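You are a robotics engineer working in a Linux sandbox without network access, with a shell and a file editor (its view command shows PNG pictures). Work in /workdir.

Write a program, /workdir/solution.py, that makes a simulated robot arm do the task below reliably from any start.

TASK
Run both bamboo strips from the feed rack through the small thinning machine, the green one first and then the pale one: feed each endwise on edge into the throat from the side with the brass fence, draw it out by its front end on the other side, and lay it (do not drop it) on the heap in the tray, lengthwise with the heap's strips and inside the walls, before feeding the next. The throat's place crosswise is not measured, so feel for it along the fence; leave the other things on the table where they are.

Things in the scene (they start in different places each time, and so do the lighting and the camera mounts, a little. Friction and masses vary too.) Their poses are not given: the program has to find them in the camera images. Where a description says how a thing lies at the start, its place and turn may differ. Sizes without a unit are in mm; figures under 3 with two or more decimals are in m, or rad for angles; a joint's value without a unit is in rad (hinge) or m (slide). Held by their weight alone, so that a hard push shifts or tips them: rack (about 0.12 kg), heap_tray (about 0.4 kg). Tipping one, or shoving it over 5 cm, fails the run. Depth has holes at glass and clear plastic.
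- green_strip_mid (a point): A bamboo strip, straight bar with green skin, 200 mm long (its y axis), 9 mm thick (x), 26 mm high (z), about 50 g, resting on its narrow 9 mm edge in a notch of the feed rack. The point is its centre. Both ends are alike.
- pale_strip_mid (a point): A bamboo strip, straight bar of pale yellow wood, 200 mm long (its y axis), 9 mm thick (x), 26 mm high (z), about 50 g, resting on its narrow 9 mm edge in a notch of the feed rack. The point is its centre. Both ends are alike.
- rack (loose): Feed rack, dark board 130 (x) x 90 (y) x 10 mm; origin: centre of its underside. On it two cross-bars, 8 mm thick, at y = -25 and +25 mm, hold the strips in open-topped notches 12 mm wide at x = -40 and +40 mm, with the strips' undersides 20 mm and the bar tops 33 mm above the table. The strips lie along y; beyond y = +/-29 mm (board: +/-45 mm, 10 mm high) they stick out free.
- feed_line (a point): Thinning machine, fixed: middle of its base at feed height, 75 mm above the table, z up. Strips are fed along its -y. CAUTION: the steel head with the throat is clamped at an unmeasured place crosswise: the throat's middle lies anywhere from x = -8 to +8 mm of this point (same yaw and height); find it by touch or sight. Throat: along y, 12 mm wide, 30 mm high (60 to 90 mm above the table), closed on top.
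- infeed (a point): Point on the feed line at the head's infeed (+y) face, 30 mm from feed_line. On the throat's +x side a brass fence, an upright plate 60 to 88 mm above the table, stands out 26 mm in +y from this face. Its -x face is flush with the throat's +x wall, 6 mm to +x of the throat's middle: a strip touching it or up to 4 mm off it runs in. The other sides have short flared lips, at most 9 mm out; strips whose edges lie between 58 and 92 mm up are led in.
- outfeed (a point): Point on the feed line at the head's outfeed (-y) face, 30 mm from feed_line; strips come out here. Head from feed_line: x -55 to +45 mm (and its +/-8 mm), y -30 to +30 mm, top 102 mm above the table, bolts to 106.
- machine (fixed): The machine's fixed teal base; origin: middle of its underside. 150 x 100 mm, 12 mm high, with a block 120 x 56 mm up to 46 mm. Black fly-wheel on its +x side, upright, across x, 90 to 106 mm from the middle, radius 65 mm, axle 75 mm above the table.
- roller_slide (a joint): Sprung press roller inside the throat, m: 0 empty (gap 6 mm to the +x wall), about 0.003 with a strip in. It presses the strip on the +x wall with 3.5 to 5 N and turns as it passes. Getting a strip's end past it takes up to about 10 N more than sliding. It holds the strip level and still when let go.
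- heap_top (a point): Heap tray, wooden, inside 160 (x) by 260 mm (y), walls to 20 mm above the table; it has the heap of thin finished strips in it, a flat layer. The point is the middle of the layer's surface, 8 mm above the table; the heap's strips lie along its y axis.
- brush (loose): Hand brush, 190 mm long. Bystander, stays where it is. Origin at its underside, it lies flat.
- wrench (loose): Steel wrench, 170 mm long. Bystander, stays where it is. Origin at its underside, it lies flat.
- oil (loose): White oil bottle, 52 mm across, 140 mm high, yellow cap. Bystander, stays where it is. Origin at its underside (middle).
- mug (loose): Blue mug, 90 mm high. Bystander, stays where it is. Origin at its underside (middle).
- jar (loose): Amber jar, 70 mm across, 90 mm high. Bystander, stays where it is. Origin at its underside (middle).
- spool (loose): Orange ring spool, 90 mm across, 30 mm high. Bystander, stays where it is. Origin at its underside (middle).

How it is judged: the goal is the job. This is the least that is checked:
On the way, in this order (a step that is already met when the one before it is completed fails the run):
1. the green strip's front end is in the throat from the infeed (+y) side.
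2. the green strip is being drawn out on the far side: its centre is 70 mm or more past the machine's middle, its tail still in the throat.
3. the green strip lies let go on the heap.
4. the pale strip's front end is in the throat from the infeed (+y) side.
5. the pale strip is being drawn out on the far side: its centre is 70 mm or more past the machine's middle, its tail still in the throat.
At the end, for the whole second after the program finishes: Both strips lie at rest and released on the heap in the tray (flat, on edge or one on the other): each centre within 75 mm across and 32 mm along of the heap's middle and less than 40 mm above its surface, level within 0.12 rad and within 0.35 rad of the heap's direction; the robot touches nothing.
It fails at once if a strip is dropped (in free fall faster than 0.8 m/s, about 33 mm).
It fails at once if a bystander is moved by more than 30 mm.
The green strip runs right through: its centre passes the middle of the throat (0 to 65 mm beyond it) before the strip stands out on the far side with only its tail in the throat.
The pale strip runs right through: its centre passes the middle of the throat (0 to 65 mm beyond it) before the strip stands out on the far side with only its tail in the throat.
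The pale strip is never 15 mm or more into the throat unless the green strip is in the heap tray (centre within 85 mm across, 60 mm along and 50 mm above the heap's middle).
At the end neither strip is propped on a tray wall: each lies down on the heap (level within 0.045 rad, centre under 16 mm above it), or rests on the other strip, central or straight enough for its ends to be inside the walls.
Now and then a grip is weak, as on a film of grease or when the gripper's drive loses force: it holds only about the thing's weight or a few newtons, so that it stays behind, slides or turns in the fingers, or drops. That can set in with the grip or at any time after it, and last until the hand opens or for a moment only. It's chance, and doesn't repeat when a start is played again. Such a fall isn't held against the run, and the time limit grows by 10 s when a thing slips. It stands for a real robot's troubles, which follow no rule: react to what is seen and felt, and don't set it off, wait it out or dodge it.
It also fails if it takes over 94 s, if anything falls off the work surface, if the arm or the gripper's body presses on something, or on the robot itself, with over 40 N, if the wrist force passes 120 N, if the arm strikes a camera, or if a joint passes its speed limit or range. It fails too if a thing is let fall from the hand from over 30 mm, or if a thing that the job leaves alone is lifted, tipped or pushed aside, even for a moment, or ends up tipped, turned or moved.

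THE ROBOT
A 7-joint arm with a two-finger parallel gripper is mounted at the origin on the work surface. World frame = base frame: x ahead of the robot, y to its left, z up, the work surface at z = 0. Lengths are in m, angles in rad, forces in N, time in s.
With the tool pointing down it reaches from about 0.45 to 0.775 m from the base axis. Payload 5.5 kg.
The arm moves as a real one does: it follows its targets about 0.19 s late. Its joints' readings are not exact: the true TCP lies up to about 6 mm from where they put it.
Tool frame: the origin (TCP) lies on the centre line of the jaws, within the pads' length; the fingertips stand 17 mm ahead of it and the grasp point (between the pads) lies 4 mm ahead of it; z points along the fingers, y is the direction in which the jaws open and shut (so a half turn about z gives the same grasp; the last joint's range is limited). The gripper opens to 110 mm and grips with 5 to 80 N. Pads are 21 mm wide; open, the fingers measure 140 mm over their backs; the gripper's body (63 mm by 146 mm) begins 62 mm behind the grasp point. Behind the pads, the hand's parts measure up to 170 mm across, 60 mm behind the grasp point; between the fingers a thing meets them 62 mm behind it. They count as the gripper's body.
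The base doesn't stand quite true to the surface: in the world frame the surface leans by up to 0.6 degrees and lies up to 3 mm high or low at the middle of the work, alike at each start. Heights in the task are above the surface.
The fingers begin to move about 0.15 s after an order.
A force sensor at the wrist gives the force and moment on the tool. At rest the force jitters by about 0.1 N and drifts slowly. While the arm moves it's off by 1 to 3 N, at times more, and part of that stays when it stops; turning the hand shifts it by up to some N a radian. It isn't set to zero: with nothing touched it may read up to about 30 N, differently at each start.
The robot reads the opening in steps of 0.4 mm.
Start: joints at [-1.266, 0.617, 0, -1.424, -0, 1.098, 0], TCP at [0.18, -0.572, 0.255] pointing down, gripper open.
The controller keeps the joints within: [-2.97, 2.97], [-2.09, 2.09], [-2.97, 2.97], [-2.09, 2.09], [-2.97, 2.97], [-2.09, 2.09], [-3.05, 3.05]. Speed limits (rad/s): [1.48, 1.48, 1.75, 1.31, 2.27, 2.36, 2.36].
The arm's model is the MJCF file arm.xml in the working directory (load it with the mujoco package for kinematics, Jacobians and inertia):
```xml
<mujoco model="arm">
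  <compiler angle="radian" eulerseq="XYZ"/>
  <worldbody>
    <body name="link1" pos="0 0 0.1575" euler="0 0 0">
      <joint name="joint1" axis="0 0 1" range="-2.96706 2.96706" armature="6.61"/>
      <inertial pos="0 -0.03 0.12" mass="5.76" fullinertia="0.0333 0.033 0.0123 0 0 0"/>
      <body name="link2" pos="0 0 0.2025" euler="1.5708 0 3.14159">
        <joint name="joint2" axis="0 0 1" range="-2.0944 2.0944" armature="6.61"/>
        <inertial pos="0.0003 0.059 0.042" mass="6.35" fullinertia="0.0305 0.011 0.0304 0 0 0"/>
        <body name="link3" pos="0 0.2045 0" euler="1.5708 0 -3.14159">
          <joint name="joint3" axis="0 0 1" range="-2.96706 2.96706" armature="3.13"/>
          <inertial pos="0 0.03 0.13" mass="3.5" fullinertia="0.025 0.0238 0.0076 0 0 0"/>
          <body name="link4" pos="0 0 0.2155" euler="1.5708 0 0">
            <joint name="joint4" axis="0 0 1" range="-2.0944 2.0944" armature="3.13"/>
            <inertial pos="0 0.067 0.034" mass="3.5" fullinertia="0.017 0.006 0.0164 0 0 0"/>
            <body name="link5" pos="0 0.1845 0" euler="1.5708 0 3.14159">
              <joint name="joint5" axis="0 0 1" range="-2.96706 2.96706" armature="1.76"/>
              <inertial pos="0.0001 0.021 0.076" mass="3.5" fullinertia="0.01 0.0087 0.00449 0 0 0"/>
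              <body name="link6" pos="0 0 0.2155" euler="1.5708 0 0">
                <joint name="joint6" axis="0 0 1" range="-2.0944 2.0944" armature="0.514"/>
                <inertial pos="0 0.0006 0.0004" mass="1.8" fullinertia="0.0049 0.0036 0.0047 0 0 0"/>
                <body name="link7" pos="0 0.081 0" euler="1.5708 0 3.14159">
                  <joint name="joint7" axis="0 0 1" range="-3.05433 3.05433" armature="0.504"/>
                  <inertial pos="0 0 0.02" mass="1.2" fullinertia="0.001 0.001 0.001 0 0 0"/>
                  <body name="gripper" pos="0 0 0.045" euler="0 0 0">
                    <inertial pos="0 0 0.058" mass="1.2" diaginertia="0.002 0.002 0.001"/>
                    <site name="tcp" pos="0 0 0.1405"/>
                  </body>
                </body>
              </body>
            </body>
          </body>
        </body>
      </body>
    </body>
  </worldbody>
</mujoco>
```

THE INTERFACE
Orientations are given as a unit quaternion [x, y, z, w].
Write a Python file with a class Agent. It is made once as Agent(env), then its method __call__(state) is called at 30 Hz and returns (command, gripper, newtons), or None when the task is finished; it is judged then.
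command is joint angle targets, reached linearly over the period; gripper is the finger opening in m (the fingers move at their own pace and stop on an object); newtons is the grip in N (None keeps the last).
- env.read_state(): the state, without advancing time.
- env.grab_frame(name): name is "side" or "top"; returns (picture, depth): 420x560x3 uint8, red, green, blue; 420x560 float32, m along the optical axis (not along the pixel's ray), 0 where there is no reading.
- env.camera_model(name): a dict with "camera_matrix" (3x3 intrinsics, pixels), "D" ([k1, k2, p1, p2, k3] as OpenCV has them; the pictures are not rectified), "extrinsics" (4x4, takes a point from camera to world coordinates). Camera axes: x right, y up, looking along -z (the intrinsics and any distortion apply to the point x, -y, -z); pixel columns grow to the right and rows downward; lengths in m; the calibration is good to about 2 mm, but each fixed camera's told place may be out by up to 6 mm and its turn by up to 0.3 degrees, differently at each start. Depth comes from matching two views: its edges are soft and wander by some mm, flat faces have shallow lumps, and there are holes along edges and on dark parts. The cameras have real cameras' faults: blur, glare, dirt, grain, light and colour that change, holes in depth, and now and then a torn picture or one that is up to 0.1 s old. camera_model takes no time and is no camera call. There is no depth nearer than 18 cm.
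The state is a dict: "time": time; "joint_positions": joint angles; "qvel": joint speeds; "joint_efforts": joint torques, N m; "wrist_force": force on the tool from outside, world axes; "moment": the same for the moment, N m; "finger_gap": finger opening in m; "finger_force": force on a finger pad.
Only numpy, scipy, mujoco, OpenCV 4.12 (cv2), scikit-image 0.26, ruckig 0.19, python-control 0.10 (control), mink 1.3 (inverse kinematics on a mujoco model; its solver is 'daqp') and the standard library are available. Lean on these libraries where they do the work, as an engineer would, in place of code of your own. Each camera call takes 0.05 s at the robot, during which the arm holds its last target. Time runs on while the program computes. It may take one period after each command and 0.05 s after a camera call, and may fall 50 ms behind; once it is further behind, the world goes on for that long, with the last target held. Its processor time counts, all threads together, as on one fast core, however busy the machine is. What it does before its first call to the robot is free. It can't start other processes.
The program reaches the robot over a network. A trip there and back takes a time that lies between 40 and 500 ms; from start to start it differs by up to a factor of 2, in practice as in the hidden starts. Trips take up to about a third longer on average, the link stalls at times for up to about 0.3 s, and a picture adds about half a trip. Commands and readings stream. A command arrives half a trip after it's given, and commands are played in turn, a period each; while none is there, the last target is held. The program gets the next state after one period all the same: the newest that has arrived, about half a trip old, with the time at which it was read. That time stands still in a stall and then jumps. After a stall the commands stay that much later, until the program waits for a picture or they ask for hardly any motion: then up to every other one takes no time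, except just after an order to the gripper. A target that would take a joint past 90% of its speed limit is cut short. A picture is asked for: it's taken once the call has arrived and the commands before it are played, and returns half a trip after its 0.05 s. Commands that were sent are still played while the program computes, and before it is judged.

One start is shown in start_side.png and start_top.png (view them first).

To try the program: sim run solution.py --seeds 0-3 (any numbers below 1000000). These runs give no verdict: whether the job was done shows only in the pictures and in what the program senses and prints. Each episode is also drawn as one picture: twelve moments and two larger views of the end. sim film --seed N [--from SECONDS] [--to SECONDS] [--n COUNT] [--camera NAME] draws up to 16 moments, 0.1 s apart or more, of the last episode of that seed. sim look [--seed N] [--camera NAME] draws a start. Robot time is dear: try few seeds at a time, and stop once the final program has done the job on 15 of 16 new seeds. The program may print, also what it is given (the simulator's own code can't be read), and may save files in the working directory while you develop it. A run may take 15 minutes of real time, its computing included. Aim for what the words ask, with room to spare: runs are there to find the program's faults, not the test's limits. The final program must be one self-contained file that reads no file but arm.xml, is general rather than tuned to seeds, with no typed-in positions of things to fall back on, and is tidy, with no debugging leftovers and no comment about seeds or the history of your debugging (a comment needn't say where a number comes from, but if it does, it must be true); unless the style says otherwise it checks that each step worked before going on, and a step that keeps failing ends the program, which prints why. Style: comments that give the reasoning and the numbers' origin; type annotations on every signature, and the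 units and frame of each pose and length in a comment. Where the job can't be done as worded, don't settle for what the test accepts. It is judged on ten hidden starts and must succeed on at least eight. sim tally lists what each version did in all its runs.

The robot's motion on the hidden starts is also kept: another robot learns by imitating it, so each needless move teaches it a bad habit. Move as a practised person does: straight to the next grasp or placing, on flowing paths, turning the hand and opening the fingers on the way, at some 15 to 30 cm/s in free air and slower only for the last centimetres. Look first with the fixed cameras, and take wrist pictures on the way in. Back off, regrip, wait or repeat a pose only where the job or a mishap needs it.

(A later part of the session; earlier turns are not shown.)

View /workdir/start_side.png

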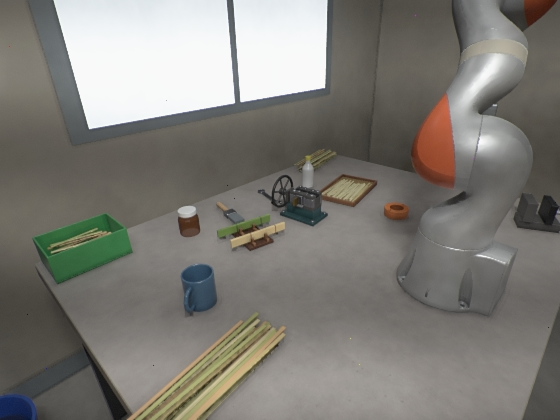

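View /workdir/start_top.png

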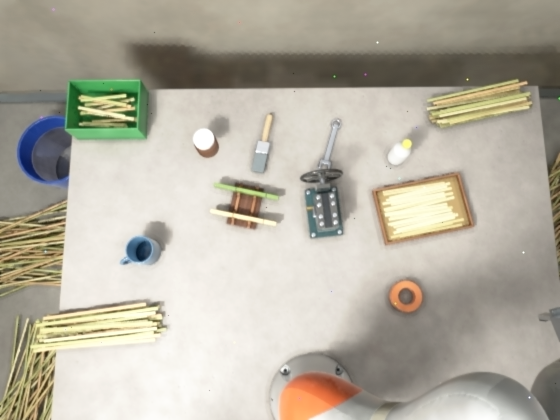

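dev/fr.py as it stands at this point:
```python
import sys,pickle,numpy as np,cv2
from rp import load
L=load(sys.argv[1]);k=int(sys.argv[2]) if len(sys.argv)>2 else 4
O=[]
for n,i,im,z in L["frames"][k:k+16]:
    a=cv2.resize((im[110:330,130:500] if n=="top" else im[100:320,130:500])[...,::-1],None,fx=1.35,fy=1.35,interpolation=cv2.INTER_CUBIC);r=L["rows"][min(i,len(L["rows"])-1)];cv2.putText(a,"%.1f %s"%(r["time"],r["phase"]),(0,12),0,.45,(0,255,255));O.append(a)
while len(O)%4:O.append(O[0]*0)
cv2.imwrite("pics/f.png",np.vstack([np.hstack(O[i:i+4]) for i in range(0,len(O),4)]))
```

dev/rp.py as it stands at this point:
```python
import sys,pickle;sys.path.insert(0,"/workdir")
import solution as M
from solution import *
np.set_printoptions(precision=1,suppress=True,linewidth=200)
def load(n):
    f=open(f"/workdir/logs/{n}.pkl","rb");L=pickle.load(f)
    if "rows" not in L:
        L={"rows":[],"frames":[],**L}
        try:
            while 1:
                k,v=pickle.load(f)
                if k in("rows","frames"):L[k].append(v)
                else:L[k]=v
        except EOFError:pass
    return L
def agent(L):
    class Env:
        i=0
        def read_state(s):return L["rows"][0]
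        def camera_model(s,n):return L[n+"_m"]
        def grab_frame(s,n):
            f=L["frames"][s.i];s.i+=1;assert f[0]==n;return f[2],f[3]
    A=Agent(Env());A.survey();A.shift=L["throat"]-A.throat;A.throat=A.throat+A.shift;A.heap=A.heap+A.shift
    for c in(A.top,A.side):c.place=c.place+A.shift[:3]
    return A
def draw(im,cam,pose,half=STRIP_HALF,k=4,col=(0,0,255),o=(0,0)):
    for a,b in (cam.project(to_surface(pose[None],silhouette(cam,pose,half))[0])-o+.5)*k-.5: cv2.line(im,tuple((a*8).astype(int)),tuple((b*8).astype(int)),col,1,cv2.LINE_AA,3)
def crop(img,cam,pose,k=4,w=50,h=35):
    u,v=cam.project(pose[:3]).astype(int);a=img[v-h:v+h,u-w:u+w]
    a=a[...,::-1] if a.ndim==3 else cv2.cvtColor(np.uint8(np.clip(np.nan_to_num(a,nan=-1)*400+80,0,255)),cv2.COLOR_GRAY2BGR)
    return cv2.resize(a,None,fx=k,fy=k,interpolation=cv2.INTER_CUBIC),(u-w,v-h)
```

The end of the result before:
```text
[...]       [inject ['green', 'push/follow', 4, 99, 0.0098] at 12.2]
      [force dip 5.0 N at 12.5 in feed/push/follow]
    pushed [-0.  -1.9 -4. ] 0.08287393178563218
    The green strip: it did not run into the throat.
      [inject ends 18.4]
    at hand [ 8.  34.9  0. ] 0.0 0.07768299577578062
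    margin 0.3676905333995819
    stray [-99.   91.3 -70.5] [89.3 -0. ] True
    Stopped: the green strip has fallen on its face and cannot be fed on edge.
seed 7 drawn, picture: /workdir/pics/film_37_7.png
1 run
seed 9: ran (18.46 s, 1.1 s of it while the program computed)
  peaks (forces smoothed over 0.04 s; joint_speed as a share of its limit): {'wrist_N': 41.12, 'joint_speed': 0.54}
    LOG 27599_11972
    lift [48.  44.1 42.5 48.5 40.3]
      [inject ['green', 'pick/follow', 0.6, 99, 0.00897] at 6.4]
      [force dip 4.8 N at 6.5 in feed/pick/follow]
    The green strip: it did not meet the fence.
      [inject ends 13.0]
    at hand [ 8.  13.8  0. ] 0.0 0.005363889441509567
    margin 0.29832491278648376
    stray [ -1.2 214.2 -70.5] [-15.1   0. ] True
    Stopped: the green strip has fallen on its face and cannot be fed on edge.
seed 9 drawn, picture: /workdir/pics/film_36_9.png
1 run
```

```bash
cd /workdir; python dev/plot.py 27599_11975 9 19; python dev/plot.py 27599_11972 5 14 pics/b.png; python dev/fr.py 27599_11975 4; cp pics/f.png pics/g.png;  python dev/fr.py 27599_11972 4; python -c "
import cv2,numpy as np;cv2.imwrite('pics/f.png',np.vstack([cv2.imread('pics/g.png'),cv2.imread('pics/f.png')]))"
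```

View /workdir/pics/f.png

View /workdir/pics/b.png

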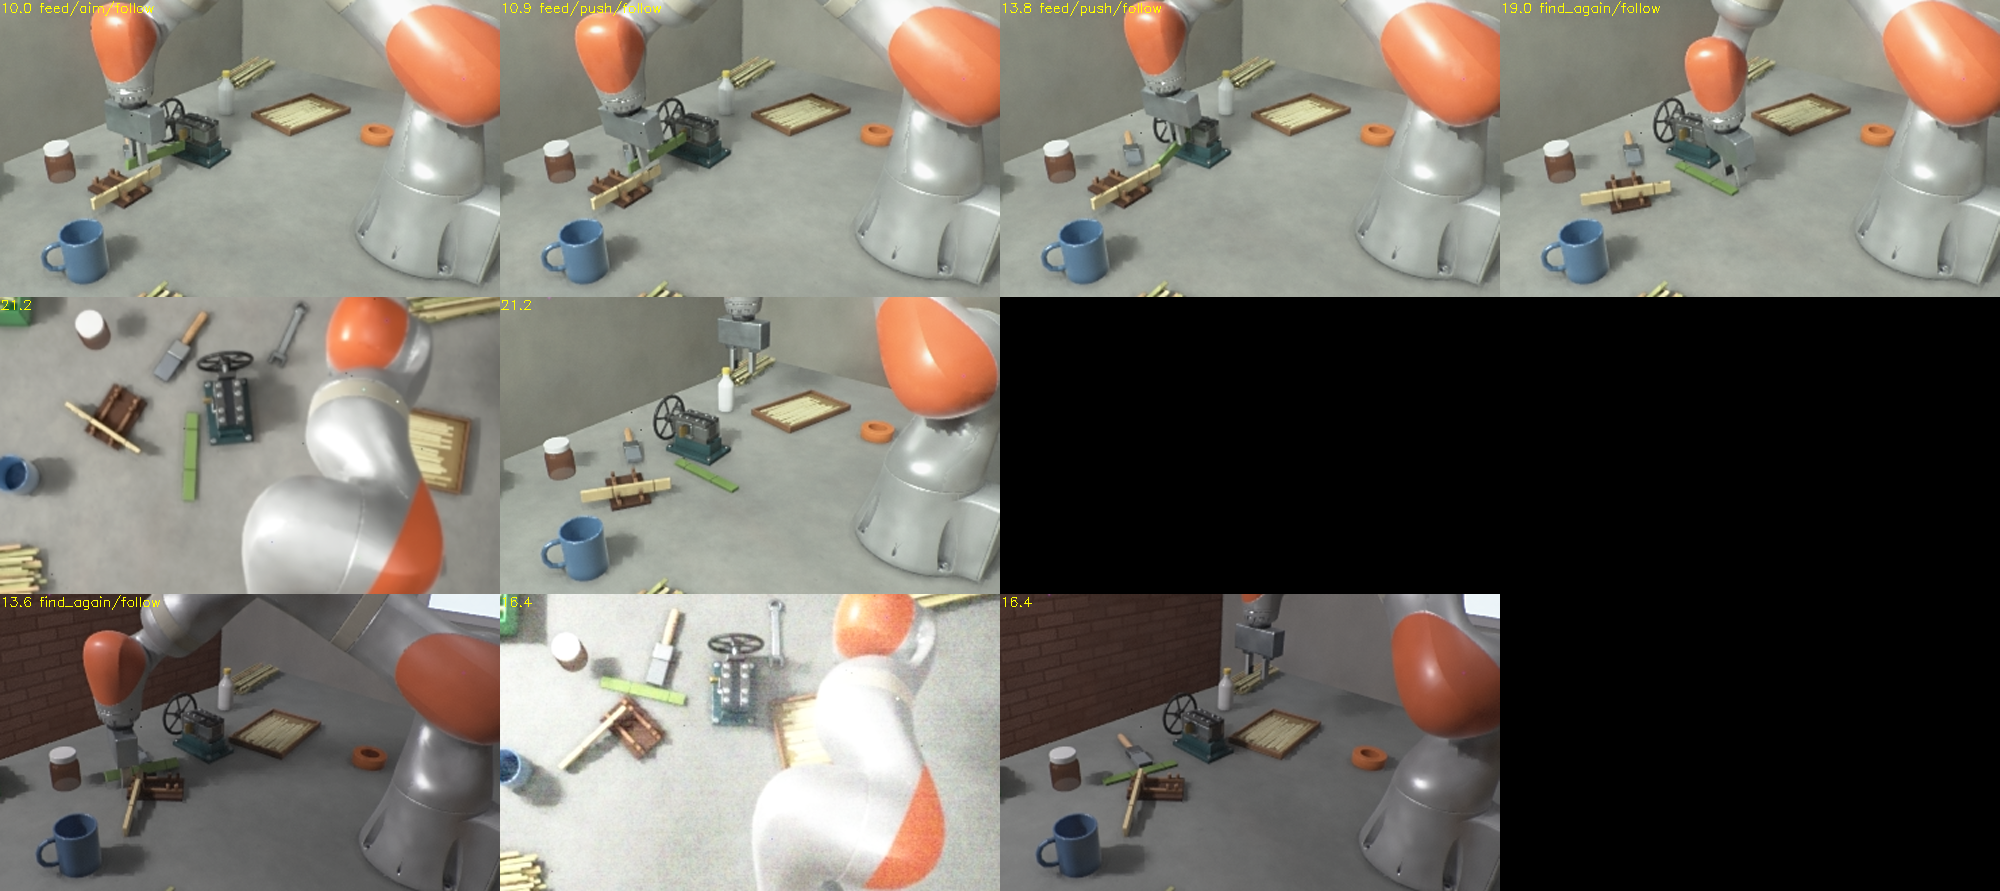

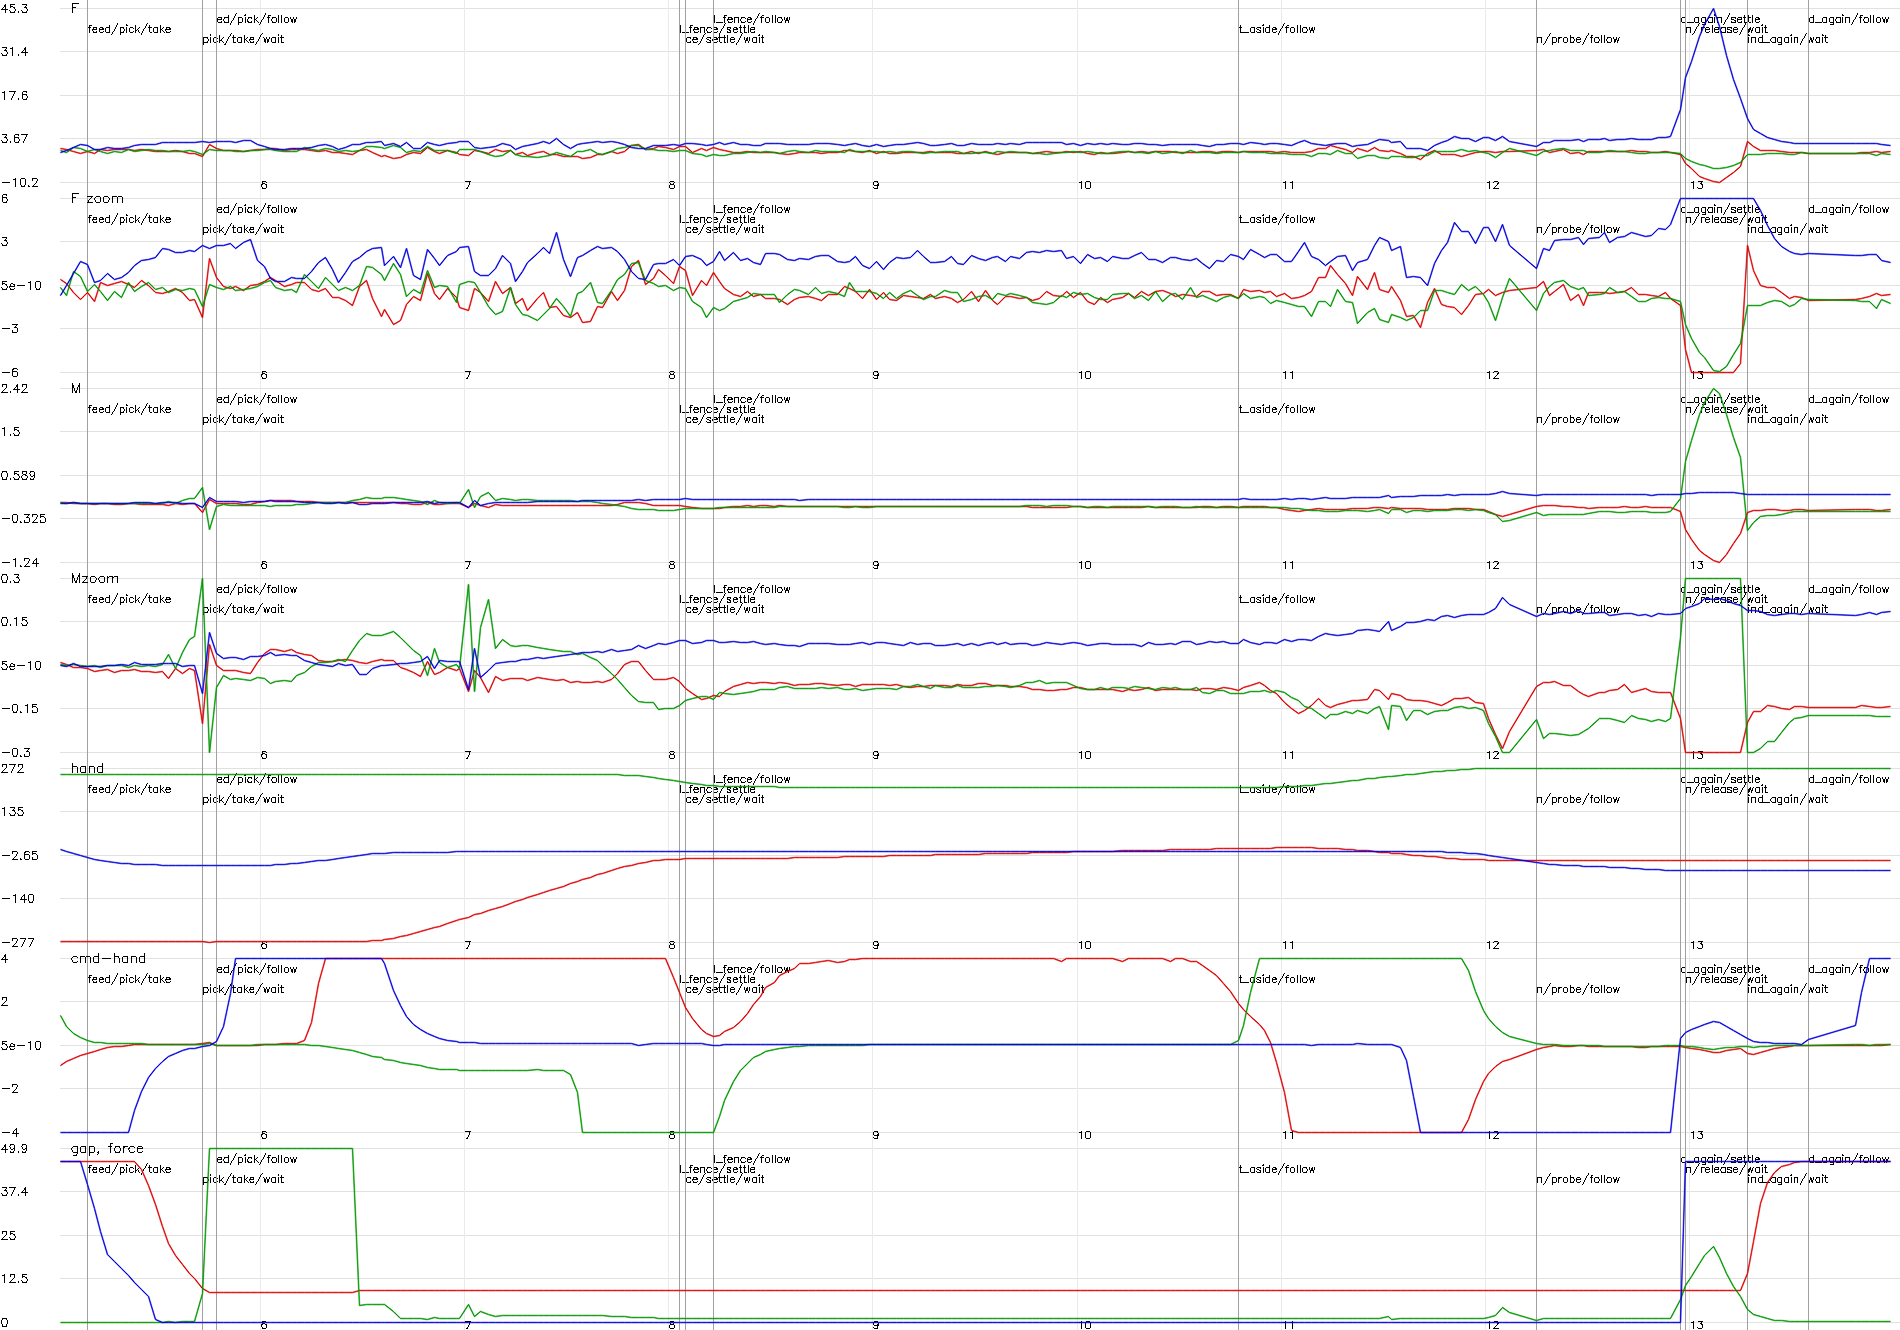

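```bash
cd /workdir; python - <<'E'
import sys,glob,os;sys.path.insert(0,"dev")
from rp import *
for n in ["26842_28149","26842_28150","26842_28151","26842_28154","26889_30225","26891_30312"]:
    L=load(n);th=L["throat"];R=[r for r in L["rows"] if "push/follow" in r["phase"] and r["time"]<20];y=np.array([within(th,r["hand"])[1]-.165 for r in R])*1e3
    M=np.array([r["moment"] for r in R])@turn_of(th);M-=M[12:16].mean(0);k=np.argmax((M[:,0]>.25)&(y<30));print(n,"roller onset y",y[k].round(1),"peak",y[M[:,0].argmax()].round(1),"entry Mx",M[(y<38)&(y>y[k]+3),0].min().round(2),M[(y<38)&(y>y[k]+3),0].max().round(2))
E
sed -n '/^class Agent/,$p' solution.py | sed -n '165,330p'
```

```text
26842_28149 roller onset y 10.7 peak 8.4 entry Mx -0.03 0.0
26842_28150 roller onset y 11.5 peak 10.3 entry Mx -0.05 0.01
26842_28151 roller onset y 6.5 peak 6.2 entry Mx -0.02 0.0
26842_28154 roller onset y 11.6 peak 10.7 entry Mx -0.02 0.0
26889_30225 roller onset y 9.8 peak 8.9 entry Mx -0.02 -0.0
26891_30312 roller onset y 8.9 peak 8.1 entry Mx -0.03 0.02
        self.side.level(side[1])
        self.scene, self.side_scene = View(self.top, top), View(self.side, [side])
        self.throat = find_throat(self.scene)              # pose of the throat's middle
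        self.heap = find_heap(self.scene, self.throat[3])  # pose of the middle of the heap's surface
        self.strips = find_racked_strips(self.scene, self.throat[3])
        align_side(self.side_scene, self.strips)
        # The contrast of each strip in full view from the side, to judge later fits by.
        self.full = {s.colour: fit_strip([self.side_scene.showing(s.colour)], s.pose, [0, 0.003, 0.002, 0, 0], rounds=3)[1]
                     for s in self.strips}

    def glance(self, strip: Strip, span: Sequence[float], *guesses: Array) -> tuple[Array, float]:
        """The strip's pose within span of one of the guesses, and the share of it that shows.

        It is seen from the side, because the arm hides it from the top camera.
        """
        seen = self.look(self.side).showing(strip.colour)
        pose, contrast = max((fit_strip([seen], guess, span, rounds=35) for guess in guesses), key=lambda fit: fit[1])
        return pose, contrast / self.full[strip.colour]

    def feeding(self, front_y: float, x: float = NEAR_FENCE) -> Array:
        """The hand's pose with the strip level and its front end at (x, front_y), m in the throat's frame."""
        return shifted(self.throat, x, front_y + STRIP_HALF[1] + GRIP_ALONG, GRIP_ABOVE) + self.trim

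    def held(self) -> Array:
        """The pose that the strip being fed is meant to have."""
        return shifted(self.target - self.trim, y=-GRIP_ALONG, z=-GRIP_ABOVE)

    def front_y(self, pose: Array) -> float:
        """Where along the feed line (m, throat's frame) a strip at this pose has its front end."""
        return within(self.throat, shifted(pose, y=-STRIP_HALF[1]))[1]

    def pick(self, strip: Strip) -> Step:
        """Take the strip by its tail and bring its front end beside the fence."""
        if strip.flat:
            raise Failure(f"the {strip.colour} strip has fallen on its face and cannot be fed on edge")
        grasp = shifted(strip.pose, y=GRIP_ALONG, z=GRIP_ABOVE)
        if strip.strayed and not hand_has_room(self.scene, grasp[None])[0]:
            raise Failure(f"there is no room for the hand at the {strip.colour} strip's tail")
        free = yield from self.take(strip, grasp, self.crossing(grasp), WIDE)
        # Its weight, 50 g at 65 mm, shows as 0.03 N m once it hangs free. That is read during
        # the upright lift, before a strip that still lay in its notch could drag the rack along.
        moments: list[float] = []

        def slipping() -> bool:
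            if self.hand[2] - grasp[2] > 0.003 and len(moments) < 5:
                moments.append((self.load() - free)[1, 0])
                if len(moments) == 5: print("lift", np.array(moments) * 1e3)
            return self.empty() or len(moments) == 5 and np.mean(moments) < 0.01

        self.trim = np.zeros(5)
        lifted = np.r_[grasp[:2], max(FEED_Z + GRIP_ABOVE, grasp[2] + 0.03), grasp[3], 0.0]
        x, y, _ = within(self.throat, shifted(lifted, y=-GRIP_ALONG - STRIP_HALF[1]))
        stand_off = -0.001 if self.fence_felt else -0.013  # m; cameras and arm may disagree by 12 mm
        # The front end comes in from beyond the fly-wheel (y = 65 mm), unless it is on the free side.
        way_y = np.clip(y, FEEL_Y + 0.016, 0.085) if x < -0.02 else 0.085
        legs = [Leg(lifted, 0.09, corner=0.008)]
        if x >= -0.02 and y < way_y:
            legs.append(Leg(lifted + np.r_[turn_of(self.throat)[:, 1] * (way_y - y), 0, 0], corner=0.01))
        legs += [Leg(self.feeding(way_y, stand_off), 0.22, corner=0.02), Leg(self.feeding(FEEL_Y, stand_off), 0.1)]
        if (yield from self.follow(*legs, until=slipping)):
            if not self.empty():
                yield from self.follow(Leg(shifted(grasp, z=0.012), 0.1), until=self.empty)
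                yield from self.set_down(grasp)
            raise Mishap("it slipped as it was lifted", "at hand")

    def put_aside(self, strip: Strip, why: str) -> Step:
        """Stand a badly held strip on the bare surface, to be taken afresh, and report the mishap."""
        if not self.empty():
            hand = free_place(self.scene, self.target, GRIP_ALONG)
            strip.pose = shifted(hand, y=-GRIP_ALONG, z=-GRIP_ABOVE)
            hand[4] = self.trim[4]
            if not (yield from self.follow(Leg(shifted(self.target, y=0.015), 0.1, corner=0.008),
                                           Leg(raised(hand, self.target[2]), 0.15, corner=0.01),
                                           Leg(shifted(hand, z=0.015), 0.1), until=self.empty)):
                yield from self.set_down(hand)
        raise Mishap(why, "at hand")

    def feel_fence(self, strip: Strip) -> Step:
        """Move the front end sideways until it touches the fence, which fixes the throat for the arm."""
        yield from self.settle(0.005)
        zero = self.load(3)

        def push_back() -> float:  # N on the front end, from the moment, which is far steadier than the force
            return (zero - self.load())[1, 2] / (GRIP_ALONG + STRIP_HALF[1])

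        touched = yield from self.follow(Leg(self.feeding(FEEL_Y, 0.02), 0.014),
                                         until=lambda: push_back() > 0.5 or self.empty())
        if not touched or self.empty():
            yield from self.put_aside(strip, "it did not meet the fence")
        give = push_back() / 1700  # m; as measured, the front end gives about 1 mm to 1.7 N
        error = turn_of(self.throat)[:, 0] * (within(self.throat, self.hand)[0] - give - FENCE_PLAY)
        print("fence", error * 1e3)
        # Arm and cameras disagree by this much, so all that the cameras have placed moves with it.
        shift = np.r_[error, 0.0, 0.0]
        self.throat, self.heap = self.throat + shift, self.heap + shift
        for other in self.strips:
            other.pose, other.racked = other.pose + shift, other.racked + shift
        for camera in (self.top, self.side):
            camera.place = camera.place + error
        self.fence_felt = True
        self.target = self.feeding(FEEL_Y)

    def aim(self, strip: Strip) -> Step:
        """See how the strip sits in the fingers, and bring its front end to the throat's height."""
        for _ in range(3):
            yield from self.settle(0.003)
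            hanging = shifted(self.target + pose_of(0, 0, 0, 0, 0.3), y=-GRIP_ALONG, z=-GRIP_ABOVE)
            seen, share = self.glance(strip, [0, 0.02, 0.014, 0, 0.16], self.held(), hanging)
            _, back, high = within(shifted(self.held(), y=-STRIP_HALF[1]), shifted(seen, y=-STRIP_HALF[1]))
            print("aim", within(self.held(), seen) * 1e3, "pitch %.1f high %.1f share %.2f" % (np.degrees(seen[4]), high * 1e3, share))
            if self.empty() or share < 0.35 or abs(back) > 0.016 or abs(high) > 0.026:
                break
            # Within this it has not slipped, for weight only turns it down. The lips take up 4 mm,
            # and the look is hardly surer than the arm, so the two share the say.
            if -0.005 < high < 0.009:
                self.trim[2] -= 0.5 * min(high, 0.004)
                return
            # It has turned about the pads, or slid down them: the hand makes up for that.
            self.trim += pose_of(0, 0, seen[4] * -GRIP_ALONG - within(self.held(), seen)[2], 0, -seen[4])
            yield from self.follow(Leg(self.feeding(FEEL_Y, -0.001), 0.08), until=self.empty)
        yield from self.put_aside(strip, "it turned or slid in the fingers")

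    def push(self, strip: Strip) -> Step:
        """Push the strip through until its front end stands out, and let go."""
        zero, start = self.load(4), self.front_y(self.held())
        legs = [Leg(self.feeding(start - 0.006), 0.03, corner=0.003)]
        if start > 0:
            legs.append(Leg(self.feeding(-0.008), 0.04, corner=0.005))  # slowly up to and past the roller
        if (yield from self.follow(*legs, Leg(self.feeding(PUSHED_Y), 0.1), yielding=True,
                                   until=lambda: (self.load() - zero)[0, 1] > 20.0 or self.empty())):
            self.target = shifted(self.hand, y=0.002)  # sliding and the roller together take under 15 N
            print("jam", self.front_y(self.held()) * 1e3)
        yield from self.settle(0.005)
        # Only its tail shows. It can only have stayed behind, by as much as the whole push.
        seen, share = self.glance(strip, [0, 0.07, 0.004, 0, 0], shifted(self.held(), y=0.055))
        print("pushed", within(self.held(), seen) * 1e3, share)
        if self.empty():
            raise Mishap("it left the fingers on the way in")
        if share < 0.12 or self.front_y(seen) > HEAD_Y - 0.012:
            self.fence_felt = False
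            yield from self.follow(Leg(shifted(self.target, y=0.02), 0.08))
            yield from self.put_aside(strip, "it did not run into the throat")
        strip.pose = shifted(self.throat, y=self.front_y(seen) + STRIP_HALF[1])
        yield from self.release(MEDIUM)
        if not self.stands_out(strip):
            raise Mishap("it stayed behind as the hand pushed", "at hand")

    def stands_out(self, strip: Strip) -> bool:
        """Whether enough of a strip in the throat is out on the far side for a whole pad."""
        return self.front_y(strip.pose) < PUSHED_Y + 0.02

    def feed(self, strip: Strip) -> Step:
        yield from self.pick(strip)
        if not self.fence_felt:
            yield from self.feel_fence(strip)
        yield from self.aim(strip)
        yield from self.push(strip)

    def feed_on(self, strip: Strip) -> Step:
        """Take the tail of a strip that is part way in, where it may droop, and push it the rest."""
        grasp = shifted(strip.pose, y=GRIP_ALONG, z=GRIP_ABOVE)
        grasp = shifted(np.r_[grasp[:3], self.throat[3], grasp[4]], x=-within(self.throat, grasp)[0])
        # Unless the hand has been away, the open fingers just run back along the strip.
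        yield from self.take(strip, grasp, self.crossing(grasp) if strip.strayed else [], WIDE)
        self.trim = np.zeros(5)
        yield from self.follow(Leg(self.feeding(self.front_y(strip.pose)), 0.05), yielding=True)
```

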